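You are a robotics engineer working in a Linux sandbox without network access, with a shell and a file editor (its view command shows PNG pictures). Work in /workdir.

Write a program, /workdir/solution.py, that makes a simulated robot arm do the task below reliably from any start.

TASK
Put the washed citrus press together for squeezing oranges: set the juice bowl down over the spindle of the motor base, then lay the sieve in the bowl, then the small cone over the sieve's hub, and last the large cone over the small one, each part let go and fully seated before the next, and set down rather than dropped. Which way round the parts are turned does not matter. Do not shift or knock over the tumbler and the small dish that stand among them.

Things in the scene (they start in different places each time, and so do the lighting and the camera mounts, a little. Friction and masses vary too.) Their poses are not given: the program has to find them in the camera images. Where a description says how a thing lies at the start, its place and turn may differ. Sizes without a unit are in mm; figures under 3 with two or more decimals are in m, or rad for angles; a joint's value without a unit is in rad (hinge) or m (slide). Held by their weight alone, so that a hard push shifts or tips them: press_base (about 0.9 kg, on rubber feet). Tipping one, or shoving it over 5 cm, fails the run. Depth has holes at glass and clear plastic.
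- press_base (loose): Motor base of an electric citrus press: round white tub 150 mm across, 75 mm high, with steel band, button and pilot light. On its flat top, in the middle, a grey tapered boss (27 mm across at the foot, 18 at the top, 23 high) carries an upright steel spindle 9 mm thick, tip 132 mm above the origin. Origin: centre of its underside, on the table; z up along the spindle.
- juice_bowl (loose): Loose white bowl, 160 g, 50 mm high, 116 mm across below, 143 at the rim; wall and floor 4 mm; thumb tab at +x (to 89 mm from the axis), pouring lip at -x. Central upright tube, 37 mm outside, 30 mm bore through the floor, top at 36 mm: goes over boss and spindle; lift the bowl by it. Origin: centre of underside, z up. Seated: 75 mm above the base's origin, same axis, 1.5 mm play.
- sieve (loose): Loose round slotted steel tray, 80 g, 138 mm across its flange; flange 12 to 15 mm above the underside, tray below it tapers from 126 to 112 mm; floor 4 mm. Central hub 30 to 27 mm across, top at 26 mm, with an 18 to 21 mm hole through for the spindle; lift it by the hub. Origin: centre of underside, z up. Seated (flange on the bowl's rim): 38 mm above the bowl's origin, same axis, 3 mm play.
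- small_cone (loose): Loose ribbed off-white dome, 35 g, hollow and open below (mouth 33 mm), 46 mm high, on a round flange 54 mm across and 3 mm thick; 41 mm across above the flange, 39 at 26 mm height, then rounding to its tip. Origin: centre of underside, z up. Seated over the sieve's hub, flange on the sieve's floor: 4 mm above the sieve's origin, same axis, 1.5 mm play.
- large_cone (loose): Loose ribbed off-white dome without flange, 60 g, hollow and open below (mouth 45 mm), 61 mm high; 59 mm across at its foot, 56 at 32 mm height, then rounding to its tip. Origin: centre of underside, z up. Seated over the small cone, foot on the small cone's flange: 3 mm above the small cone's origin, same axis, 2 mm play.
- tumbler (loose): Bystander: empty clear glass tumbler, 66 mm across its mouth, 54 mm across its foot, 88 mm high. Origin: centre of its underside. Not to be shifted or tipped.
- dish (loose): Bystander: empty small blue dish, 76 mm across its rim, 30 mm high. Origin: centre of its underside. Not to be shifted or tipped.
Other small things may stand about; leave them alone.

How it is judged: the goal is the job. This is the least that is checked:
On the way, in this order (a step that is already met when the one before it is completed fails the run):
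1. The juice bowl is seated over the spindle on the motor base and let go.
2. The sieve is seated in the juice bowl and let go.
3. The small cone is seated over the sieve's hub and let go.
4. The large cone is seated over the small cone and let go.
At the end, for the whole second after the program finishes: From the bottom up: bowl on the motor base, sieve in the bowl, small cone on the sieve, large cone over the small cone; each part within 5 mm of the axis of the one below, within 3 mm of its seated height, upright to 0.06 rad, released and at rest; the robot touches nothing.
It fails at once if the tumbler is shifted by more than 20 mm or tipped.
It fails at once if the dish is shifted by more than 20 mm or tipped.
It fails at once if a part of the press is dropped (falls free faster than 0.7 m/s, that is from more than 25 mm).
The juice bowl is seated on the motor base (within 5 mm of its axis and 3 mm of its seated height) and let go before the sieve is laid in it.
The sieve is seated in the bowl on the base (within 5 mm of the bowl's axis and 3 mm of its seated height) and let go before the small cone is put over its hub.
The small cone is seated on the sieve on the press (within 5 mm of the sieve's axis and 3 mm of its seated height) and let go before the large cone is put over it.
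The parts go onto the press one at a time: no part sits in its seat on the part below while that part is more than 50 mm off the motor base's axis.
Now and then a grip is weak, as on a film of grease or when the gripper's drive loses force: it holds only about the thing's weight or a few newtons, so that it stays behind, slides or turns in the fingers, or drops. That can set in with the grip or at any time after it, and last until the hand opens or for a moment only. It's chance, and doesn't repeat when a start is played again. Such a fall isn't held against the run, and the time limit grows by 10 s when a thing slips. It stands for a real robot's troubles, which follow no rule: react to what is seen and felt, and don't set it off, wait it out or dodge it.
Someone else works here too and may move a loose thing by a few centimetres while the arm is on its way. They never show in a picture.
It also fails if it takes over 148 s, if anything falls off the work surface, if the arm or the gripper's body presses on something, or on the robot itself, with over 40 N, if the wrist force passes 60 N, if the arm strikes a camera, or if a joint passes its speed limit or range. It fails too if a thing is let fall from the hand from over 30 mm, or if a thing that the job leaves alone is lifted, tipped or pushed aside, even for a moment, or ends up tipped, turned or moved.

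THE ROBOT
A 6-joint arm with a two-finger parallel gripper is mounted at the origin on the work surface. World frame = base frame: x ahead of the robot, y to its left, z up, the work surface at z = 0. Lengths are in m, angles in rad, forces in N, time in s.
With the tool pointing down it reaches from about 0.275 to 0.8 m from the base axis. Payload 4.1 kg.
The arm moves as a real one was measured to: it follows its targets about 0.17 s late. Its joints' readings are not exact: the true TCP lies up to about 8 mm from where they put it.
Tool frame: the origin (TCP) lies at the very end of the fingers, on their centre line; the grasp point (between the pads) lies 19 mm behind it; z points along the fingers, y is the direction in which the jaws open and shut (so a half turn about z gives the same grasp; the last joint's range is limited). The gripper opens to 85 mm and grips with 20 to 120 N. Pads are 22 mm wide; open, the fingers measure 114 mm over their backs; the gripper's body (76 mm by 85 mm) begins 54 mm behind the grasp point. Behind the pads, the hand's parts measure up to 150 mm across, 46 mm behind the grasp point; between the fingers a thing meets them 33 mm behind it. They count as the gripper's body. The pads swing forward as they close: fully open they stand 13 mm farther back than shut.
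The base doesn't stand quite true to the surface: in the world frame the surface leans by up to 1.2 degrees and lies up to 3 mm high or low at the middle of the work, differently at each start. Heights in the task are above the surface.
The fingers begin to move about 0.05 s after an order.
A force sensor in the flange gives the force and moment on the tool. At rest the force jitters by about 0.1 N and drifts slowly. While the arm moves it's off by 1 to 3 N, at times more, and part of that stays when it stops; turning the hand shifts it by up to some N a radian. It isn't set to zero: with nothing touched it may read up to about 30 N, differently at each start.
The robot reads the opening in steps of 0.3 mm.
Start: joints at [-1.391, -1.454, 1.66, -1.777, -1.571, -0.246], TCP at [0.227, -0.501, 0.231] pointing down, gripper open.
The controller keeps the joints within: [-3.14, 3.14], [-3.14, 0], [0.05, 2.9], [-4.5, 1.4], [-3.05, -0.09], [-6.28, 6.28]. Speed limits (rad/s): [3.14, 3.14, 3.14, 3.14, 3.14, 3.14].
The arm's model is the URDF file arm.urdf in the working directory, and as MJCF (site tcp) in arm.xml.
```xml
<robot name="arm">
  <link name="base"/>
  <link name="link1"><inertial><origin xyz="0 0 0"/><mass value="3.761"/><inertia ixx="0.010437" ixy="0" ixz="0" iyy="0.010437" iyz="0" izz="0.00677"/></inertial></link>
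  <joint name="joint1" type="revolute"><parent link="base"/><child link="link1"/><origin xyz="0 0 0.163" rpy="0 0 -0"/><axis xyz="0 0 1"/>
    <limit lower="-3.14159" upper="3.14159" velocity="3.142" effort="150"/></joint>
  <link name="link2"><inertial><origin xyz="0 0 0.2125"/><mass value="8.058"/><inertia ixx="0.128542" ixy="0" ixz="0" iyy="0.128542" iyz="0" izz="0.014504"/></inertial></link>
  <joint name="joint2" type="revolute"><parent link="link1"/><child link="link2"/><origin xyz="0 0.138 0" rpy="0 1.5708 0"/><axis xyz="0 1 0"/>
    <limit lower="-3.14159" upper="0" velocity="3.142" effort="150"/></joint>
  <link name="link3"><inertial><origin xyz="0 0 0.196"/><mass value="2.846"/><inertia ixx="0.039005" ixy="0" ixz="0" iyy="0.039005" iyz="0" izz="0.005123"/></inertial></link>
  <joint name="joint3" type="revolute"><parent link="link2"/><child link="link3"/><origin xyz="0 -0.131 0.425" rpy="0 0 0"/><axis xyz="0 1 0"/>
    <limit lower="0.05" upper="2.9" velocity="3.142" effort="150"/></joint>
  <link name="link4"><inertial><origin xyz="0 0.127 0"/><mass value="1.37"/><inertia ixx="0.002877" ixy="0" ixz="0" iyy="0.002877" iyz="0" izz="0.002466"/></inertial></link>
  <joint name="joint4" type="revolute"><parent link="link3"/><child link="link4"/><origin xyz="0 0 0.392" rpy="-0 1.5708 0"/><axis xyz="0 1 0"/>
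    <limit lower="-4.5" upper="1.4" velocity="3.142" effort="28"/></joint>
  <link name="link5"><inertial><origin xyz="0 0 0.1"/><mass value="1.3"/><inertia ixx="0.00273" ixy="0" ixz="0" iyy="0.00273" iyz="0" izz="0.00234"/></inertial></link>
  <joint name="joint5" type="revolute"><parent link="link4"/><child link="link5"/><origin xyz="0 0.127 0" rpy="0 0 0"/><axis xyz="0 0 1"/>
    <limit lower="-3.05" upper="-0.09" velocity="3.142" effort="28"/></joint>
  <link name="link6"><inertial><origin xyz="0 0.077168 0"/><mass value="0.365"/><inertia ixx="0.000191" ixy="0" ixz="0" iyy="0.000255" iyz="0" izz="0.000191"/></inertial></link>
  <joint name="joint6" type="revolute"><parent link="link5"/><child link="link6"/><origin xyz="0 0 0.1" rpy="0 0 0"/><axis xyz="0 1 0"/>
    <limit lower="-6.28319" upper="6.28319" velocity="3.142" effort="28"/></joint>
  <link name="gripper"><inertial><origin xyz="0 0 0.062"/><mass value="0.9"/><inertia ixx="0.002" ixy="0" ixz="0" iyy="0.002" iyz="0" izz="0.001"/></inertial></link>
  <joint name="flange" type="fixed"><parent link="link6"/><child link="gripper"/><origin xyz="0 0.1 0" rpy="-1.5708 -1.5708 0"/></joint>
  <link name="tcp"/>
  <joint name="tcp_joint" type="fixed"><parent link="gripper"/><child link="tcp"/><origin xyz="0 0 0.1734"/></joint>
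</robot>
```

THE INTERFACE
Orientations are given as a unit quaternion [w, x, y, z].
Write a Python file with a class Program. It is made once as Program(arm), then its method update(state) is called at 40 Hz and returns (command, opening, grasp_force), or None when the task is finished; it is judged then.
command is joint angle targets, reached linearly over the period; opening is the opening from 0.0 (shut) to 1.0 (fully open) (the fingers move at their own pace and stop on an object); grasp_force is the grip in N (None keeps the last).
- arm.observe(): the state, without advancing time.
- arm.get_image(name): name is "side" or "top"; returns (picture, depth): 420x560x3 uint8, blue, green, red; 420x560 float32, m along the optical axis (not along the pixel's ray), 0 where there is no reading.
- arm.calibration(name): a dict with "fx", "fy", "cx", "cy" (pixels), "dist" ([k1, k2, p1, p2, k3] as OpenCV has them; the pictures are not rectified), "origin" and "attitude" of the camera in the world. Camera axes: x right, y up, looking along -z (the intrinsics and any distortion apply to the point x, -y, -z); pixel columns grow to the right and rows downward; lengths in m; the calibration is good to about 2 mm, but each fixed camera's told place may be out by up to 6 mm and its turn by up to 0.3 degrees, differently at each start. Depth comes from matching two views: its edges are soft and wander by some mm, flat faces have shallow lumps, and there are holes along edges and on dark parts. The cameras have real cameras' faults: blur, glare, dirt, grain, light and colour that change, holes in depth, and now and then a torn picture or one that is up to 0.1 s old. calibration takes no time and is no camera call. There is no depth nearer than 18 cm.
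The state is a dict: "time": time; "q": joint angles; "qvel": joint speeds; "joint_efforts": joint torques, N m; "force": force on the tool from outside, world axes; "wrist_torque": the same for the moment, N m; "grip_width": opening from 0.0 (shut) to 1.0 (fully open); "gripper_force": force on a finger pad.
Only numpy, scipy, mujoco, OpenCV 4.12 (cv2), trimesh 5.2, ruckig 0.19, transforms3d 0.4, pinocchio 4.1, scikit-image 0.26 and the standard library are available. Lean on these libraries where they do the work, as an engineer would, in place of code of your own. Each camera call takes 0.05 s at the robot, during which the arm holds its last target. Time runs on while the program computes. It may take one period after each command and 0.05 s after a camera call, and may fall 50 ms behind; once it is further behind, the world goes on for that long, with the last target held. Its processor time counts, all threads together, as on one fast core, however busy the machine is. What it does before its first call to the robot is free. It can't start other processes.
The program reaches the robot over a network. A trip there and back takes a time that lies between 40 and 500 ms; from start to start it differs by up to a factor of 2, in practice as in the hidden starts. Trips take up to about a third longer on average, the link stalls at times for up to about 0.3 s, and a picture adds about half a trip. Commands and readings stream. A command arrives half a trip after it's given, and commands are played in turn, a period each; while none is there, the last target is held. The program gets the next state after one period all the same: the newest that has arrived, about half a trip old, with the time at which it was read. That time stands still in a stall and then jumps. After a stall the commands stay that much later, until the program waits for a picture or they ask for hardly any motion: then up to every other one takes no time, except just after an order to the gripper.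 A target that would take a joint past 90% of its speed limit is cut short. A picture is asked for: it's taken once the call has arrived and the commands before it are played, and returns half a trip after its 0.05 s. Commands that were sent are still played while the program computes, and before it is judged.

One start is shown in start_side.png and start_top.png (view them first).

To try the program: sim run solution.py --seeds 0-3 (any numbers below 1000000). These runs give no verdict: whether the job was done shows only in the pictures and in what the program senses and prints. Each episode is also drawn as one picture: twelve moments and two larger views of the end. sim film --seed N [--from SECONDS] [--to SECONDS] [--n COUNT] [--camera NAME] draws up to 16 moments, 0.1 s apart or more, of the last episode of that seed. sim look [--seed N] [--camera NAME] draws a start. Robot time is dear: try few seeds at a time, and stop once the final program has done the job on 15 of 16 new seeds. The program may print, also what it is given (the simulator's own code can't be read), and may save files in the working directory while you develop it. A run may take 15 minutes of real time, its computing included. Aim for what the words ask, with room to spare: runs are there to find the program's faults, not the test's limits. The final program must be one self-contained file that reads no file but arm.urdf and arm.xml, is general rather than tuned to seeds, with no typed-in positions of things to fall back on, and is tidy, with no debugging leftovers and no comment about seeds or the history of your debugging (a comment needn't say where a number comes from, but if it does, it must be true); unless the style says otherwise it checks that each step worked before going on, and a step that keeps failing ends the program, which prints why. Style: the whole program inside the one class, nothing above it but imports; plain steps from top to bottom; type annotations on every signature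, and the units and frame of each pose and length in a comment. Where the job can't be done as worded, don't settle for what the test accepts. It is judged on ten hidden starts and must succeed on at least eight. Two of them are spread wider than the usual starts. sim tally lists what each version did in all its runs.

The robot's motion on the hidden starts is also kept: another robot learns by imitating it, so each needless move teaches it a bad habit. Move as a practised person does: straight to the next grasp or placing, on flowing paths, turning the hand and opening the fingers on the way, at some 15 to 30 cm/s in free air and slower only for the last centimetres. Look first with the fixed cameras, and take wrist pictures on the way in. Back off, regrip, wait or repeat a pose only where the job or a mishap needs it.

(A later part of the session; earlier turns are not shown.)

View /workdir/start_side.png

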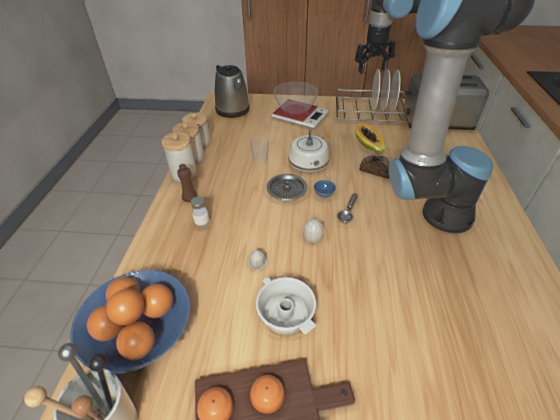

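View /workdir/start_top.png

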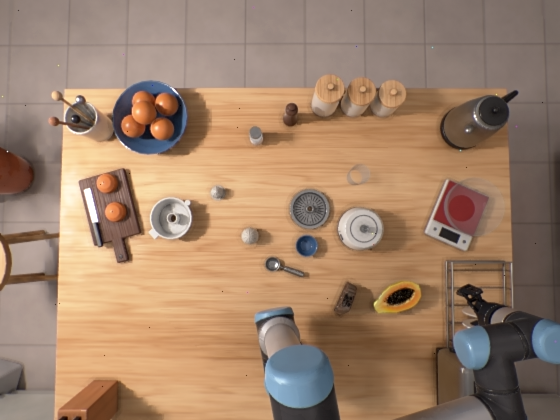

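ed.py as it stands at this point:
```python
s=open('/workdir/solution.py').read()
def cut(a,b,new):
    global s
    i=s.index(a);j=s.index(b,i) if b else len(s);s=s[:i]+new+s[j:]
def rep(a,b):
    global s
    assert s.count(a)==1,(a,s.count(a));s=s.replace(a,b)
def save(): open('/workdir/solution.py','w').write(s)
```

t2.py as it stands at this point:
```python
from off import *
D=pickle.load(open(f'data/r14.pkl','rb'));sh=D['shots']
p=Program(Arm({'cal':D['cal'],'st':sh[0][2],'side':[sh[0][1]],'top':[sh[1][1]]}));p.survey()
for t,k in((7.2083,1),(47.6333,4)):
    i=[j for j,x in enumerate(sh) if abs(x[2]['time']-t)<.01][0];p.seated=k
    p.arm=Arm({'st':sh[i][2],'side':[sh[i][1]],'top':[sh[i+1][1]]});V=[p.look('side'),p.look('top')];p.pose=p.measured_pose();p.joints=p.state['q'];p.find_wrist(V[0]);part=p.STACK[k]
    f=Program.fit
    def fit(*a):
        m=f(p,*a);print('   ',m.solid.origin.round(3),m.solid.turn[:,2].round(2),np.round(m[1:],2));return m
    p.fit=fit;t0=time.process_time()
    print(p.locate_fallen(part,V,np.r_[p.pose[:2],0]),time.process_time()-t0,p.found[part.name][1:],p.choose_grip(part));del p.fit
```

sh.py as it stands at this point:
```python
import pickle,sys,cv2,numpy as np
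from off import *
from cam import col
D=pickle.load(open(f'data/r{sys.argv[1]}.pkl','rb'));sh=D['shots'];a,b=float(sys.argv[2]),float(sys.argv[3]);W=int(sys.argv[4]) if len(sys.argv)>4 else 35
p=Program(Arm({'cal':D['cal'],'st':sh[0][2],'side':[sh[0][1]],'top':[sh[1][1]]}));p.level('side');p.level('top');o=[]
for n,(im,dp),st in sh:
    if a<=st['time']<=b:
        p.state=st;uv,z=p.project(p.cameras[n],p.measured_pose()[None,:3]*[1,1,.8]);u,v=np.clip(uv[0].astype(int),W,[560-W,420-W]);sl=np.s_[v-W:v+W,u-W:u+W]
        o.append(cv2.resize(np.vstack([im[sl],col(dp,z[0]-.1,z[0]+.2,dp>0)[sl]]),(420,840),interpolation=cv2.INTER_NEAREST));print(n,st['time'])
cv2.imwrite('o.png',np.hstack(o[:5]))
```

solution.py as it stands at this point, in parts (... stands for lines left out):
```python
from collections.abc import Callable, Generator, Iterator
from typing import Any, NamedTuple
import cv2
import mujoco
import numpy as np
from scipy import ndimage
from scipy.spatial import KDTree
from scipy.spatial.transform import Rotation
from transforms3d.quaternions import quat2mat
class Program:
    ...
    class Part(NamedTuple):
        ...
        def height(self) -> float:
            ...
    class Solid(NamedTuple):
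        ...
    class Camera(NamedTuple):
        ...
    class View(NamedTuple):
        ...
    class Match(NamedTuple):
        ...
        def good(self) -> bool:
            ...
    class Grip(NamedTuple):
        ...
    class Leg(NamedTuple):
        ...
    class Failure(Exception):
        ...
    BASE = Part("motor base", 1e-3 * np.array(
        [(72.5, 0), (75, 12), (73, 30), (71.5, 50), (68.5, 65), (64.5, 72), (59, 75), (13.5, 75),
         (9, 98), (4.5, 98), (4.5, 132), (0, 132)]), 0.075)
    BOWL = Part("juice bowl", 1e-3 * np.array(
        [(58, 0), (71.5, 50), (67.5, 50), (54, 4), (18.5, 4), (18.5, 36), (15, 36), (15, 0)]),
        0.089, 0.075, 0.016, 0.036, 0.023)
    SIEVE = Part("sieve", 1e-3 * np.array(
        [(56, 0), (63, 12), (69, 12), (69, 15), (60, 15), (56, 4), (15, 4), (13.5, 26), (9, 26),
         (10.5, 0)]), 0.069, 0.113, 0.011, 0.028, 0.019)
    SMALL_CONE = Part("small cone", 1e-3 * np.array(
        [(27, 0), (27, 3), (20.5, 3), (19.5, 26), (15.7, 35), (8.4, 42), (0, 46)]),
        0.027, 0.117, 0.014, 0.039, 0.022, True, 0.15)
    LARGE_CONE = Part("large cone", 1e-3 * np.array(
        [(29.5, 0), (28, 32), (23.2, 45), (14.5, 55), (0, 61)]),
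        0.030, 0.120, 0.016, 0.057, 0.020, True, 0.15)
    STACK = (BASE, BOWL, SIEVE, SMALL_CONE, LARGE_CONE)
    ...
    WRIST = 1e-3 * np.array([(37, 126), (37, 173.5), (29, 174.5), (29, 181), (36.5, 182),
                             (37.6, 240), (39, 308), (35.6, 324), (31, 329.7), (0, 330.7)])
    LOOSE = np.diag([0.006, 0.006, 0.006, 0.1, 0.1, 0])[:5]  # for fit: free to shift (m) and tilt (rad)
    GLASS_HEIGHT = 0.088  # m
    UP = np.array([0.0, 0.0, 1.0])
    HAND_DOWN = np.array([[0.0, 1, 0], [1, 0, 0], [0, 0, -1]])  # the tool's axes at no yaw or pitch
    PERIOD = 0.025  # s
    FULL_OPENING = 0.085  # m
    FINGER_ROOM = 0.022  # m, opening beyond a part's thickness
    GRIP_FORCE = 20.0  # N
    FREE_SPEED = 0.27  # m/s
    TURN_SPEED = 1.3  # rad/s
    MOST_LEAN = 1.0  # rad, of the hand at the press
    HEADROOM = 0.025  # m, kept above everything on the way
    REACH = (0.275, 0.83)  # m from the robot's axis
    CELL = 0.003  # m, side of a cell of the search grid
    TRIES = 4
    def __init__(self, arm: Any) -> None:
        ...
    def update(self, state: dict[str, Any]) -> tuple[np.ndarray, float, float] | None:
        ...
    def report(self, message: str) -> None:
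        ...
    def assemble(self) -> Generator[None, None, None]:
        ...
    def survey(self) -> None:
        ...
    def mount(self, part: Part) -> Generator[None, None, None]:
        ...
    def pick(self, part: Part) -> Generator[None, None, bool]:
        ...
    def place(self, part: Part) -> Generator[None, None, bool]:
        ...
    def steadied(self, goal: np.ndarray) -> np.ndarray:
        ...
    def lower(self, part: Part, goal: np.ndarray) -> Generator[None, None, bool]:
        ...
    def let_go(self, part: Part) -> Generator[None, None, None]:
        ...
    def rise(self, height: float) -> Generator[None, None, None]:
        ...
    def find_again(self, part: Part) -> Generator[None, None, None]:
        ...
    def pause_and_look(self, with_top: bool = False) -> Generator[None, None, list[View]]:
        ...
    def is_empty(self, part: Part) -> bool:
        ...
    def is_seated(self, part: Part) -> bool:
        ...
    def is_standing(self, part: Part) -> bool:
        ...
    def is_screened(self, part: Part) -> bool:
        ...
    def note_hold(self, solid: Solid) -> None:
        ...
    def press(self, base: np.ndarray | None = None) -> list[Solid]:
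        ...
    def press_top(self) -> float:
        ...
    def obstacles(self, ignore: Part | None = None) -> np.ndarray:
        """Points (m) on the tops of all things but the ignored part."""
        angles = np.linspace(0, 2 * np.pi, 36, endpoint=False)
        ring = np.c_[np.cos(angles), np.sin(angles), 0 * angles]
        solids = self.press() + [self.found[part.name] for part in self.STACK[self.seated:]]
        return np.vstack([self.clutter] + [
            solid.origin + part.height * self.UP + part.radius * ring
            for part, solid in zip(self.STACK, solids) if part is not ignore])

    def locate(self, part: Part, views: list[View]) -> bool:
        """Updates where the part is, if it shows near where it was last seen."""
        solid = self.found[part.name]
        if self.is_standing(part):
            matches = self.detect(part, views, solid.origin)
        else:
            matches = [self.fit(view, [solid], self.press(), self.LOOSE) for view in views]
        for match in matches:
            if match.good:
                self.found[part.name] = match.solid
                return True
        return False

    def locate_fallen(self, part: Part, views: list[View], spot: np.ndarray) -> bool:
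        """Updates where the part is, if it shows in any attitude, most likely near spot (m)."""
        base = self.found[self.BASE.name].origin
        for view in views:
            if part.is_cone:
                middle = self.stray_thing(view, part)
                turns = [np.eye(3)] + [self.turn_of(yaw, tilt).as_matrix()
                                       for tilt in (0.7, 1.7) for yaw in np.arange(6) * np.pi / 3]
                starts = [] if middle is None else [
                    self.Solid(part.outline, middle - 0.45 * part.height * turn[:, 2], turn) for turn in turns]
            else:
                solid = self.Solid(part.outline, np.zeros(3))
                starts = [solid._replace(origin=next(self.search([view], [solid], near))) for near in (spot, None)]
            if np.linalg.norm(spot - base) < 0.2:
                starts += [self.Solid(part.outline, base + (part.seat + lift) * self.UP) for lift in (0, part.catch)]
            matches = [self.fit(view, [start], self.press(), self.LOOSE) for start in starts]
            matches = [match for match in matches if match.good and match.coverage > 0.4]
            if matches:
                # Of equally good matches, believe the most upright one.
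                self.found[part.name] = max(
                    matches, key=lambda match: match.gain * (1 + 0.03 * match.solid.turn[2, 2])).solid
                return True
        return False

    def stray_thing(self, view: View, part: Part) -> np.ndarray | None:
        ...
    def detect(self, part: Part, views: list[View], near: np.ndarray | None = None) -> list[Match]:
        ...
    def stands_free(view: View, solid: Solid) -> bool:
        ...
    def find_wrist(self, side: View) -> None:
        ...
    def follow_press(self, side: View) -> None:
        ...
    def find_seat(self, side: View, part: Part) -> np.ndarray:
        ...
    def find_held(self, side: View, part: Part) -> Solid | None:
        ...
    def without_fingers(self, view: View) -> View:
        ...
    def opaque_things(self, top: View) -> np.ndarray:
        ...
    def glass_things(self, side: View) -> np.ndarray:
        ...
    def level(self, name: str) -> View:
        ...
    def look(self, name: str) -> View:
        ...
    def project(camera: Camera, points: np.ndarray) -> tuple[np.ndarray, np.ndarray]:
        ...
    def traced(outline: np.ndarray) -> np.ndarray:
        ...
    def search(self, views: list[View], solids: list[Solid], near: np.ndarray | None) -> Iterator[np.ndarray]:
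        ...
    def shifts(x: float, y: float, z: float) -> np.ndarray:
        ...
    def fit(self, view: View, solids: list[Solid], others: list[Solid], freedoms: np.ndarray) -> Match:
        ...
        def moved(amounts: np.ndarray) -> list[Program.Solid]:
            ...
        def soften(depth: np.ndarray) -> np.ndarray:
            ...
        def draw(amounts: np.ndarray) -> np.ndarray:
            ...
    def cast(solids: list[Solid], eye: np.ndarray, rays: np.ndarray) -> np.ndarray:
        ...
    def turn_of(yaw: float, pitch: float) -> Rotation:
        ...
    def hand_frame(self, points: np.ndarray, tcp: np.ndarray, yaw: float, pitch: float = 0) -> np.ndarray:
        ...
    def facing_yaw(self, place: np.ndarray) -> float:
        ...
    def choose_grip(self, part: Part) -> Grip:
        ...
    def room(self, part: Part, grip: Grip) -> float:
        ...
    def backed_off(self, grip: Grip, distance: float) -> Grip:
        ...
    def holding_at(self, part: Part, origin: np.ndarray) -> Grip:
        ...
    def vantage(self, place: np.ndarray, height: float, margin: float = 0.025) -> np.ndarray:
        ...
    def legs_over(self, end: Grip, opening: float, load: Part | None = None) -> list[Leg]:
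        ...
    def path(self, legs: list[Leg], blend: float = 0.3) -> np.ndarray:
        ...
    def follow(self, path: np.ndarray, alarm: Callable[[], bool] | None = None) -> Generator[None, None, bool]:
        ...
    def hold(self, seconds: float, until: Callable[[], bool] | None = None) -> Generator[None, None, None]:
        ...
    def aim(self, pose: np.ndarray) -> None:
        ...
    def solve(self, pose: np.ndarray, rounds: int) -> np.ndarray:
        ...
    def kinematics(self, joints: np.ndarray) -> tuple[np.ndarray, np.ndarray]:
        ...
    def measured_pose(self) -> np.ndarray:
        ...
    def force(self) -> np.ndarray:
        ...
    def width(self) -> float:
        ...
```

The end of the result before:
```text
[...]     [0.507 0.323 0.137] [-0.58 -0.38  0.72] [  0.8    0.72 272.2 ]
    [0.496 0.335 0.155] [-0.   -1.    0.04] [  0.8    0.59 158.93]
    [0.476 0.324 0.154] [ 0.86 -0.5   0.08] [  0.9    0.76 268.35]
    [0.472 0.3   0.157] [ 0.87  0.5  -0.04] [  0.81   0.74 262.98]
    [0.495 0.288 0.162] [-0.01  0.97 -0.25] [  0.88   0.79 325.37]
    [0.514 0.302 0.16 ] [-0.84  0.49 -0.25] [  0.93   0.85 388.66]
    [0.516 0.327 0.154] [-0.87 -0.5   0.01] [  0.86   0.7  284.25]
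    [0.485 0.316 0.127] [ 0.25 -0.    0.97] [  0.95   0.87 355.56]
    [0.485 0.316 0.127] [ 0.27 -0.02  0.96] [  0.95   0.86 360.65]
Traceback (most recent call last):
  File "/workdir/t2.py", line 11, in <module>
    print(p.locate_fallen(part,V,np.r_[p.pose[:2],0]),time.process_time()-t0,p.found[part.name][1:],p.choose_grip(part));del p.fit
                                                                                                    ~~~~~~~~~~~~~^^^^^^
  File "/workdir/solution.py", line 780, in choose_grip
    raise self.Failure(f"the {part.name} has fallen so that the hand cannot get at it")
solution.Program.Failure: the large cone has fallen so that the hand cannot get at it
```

```bash
cd /workdir; wc -l solution.py; python3 - <<'E'
from ed import *
rep('''            matches = [match for match in matches if match.good and match.coverage > 0.4]
''','''            for keep in (4, 2):
                matches = [self.fit(view, [match.solid], self.press(), self.LOOSE)
                           for match in sorted(matches, key=lambda match: -match.gain)[:keep]]
            matches = [match for match in matches if match.good and match.coverage > 0.4]
''')
cut('''        """Points (m) on the tops of all''',"    def locate(",'''        """Points (m) on all things but the ignored part; those that are not cones count as drums."""
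        angles = np.linspace(0, 2 * np.pi, 36, endpoint=False)
        ring = np.c_[np.cos(angles), np.sin(angles), 0 * angles]
        solids = self.press() + [self.found[part.name] for part in self.STACK[self.seated:]]
        return np.vstack([self.clutter] + [
            solid.origin + height * self.UP + radius * ring
            for part, solid in zip(self.STACK, solids) if part is not ignore
            for radius, height in (part.outline if part.is_cone else [(part.radius, part.height)])])

''')
save()
E
OMP_NUM_THREADS=1 python3 t2.py | tail -11;  (cat solution.py wrap.txt drop.txt; echo "DROP={2:0.9,3:1.15,4:1.1};VERB=0") > dd.py; sim run dd.py --seeds 3-4
```

```text
936 solution.py
    [0.495 0.288 0.162] [-0.01  0.97 -0.25] [  0.88   0.79 325.37]
    [0.514 0.302 0.16 ] [-0.84  0.49 -0.25] [  0.93   0.85 388.66]
    [0.516 0.327 0.154] [-0.87 -0.5   0.01] [  0.86   0.7  284.25]
    [0.485 0.316 0.127] [ 0.25 -0.    0.97] [  0.95   0.87 355.56]
    [0.485 0.316 0.127] [ 0.27 -0.02  0.96] [  0.95   0.86 360.65]
    [0.481 0.323 0.141] [ 0.65 -0.43  0.63] [  1.     0.91 519.74]
    [0.512 0.303 0.162] [-0.8   0.49 -0.34] [  0.94   0.87 372.91]
    [0.483 0.316 0.128] [0.35 0.01 0.94] [  0.95   0.87 369.67]
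    [0.483 0.316 0.128] [0.34 0.01 0.94] [  0.95   0.87 367.41]
    [0.481 0.323 0.141] [ 0.65 -0.44  0.62] [  1.     0.91 519.65]
    [0.51  0.303 0.163] [-0.73  0.5  -0.46] [  0.95   0.87 358.6 ]
seed 3: ran (63.8 s, 7.07 s of it while the program computed)
  peaks (forces smoothed over 0.04 s; joint_speed as a share of its limit): {'wrist_N': 17.53, 'joint_speed': 0.44}; upsets: ['juice_bowl was moved 25 mm at 2.7 s']
  printed:
    AIM juice bowl [480.2 321.4  94.8] [  0.4   0.8 -16.1] [ 0. -0.]
    CONTACT 0.1
     12.44 s  juice bowl seated
    DROP 2 17.1333 [ 0.547  0.04   0.08  -3.019 -0.   ]
     17.93 s  the sieve slipped out of the fingers
    AIM sieve [480.9 323.5 128.3] [  1.4   2.8 -11.5] [ 0. -0.]
    CONTACT 0.0
     27.71 s  sieve seated
    DROP 3 32.2583 [0.39  0.201 0.134 2.556 0.   ]
     33.30 s  cannot see the small cone in the fingers
     33.30 s  the small cone slipped out of the fingers
    AIM small cone [480.2 315.7 135.3] [  0.1  -4.2 -14.3] [ 0. -0.]
    CONTACT 1.0
     44.73 s  small cone seated
    DROP 4 49.4 [ 0.588  0.18   0.137 -2.946  0.   ]
     50.47 s  cannot see the large cone in the fingers
     50.47 s  the large cone slipped out of the fingers
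    AIM large cone [479.3 319.6 140.8] [  1.3  -0.3 -16.8] [0. 0.]
    CONTACT 0.2
     61.33 s  large cone seated
     62.33 s  the press is together
    saved r15
seed 4: ran (55.58 s, 8.62 s of it while the program computed)
  peaks (forces smoothed over 0.04 s; joint_speed as a share of its limit): {'wrist_N': 9.82, 'joint_speed': 0.49}
  printed:
    AIM juice bowl [697.5 -98.8 104.2] [  0.8  -2.3 -15.8] [0. 0.]
    CONTACT 0.6
     12.88 s  juice bowl seated
    DROP 2 17.4333 [ 0.502 -0.262  0.097 -3.107 -0.   ]
     18.24 s  the sieve slipped out of the fingers
    AIM sieve [696.  -94.6 135.9] [-0.4  2.1 -9.7] [ 0. -0.]
    CONTACT 0.1
     27.88 s  sieve seated
    DROP 3 32.4917 [ 0.568  0.005  0.153 -3.038  0.   ]
     33.46 s  cannot see the small cone in the fingers
     33.46 s  the small cone slipped out of the fingers
     40.58 s  the small cone slipped out of the fingers
     46.90 s  cannot see the small cone where it was
     51.38 s  cannot see the small cone where it was
     52.42 s  giving up: the small cone is not seated after 4 tries
    saved r16
seed 3 drawn, picture: /workdir/pics/film_31_3.png
seed 4 drawn, picture: /workdir/pics/film_31_4.png
2 run
Traceback (most recent call last):
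  File "/workdir/t2.py", line 11, in <module>
    print(p.locate_fallen(part,V,np.r_[p.pose[:2],0]),time.process_time()-t0,p.found[part.name][1:],p.choose_grip(part));del p.fit
                                                                                                    ~~~~~~~~~~~~~^^^^^^
  File "/workdir/solution.py", line 784, in choose_grip
    raise self.Failure(f"the {part.name} has fallen so that the hand cannot get at it")
solution.Program.Failure: the large cone has fallen so that the hand cannot get at it
```

```bash
cd /workdir; grep -n "    def " solution.py | awk '{print $1,$3}' | cut -d'(' -f1 | tr '\n' ' '; python3 sh.py 16 33.4 47 50; sim film --seed 4 --from 32 --to 47 --n 16
```

View /workdir/o.png

```text
41: height 67: good 124: __init__ 143: update 154: report 160: assemble 170: survey 188: mount 198: pick 236: place 276: steadied 289: lower 312: let_go 317: rise 322: find_again 338: pause_and_look 347: is_empty 351: is_seated 357: is_standing 362: is_screened 371: note_hold 377: press 382: press_top 386: obstacles 396: locate 409: locate_fallen 436: stray_thing 457: detect 475: stands_free 483: find_wrist 491: follow_press 500: find_seat 509: find_held 527: without_fingers 537: opaque_things 553: glass_things 567: level 590: look 597: project 607: traced 611: search 658: shifts 663: fit 683: moved 689: soften 693: draw 722: cast 745: turn_of 749: hand_frame 753: facing_yaw 758: choose_grip 786: room 797: backed_off 801: holding_at 813: vantage 833: legs_over 865: path 883: follow 897: hold 903: aim 908: solve 921: kinematics 928: measured_pose 934: force 938: width side 33.4583
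side 35.0917
top 35.3167
side 38.5
side 41.8417
top 42.0667
side 46.9
picture: /workdir/pics/part_0_4.png
```

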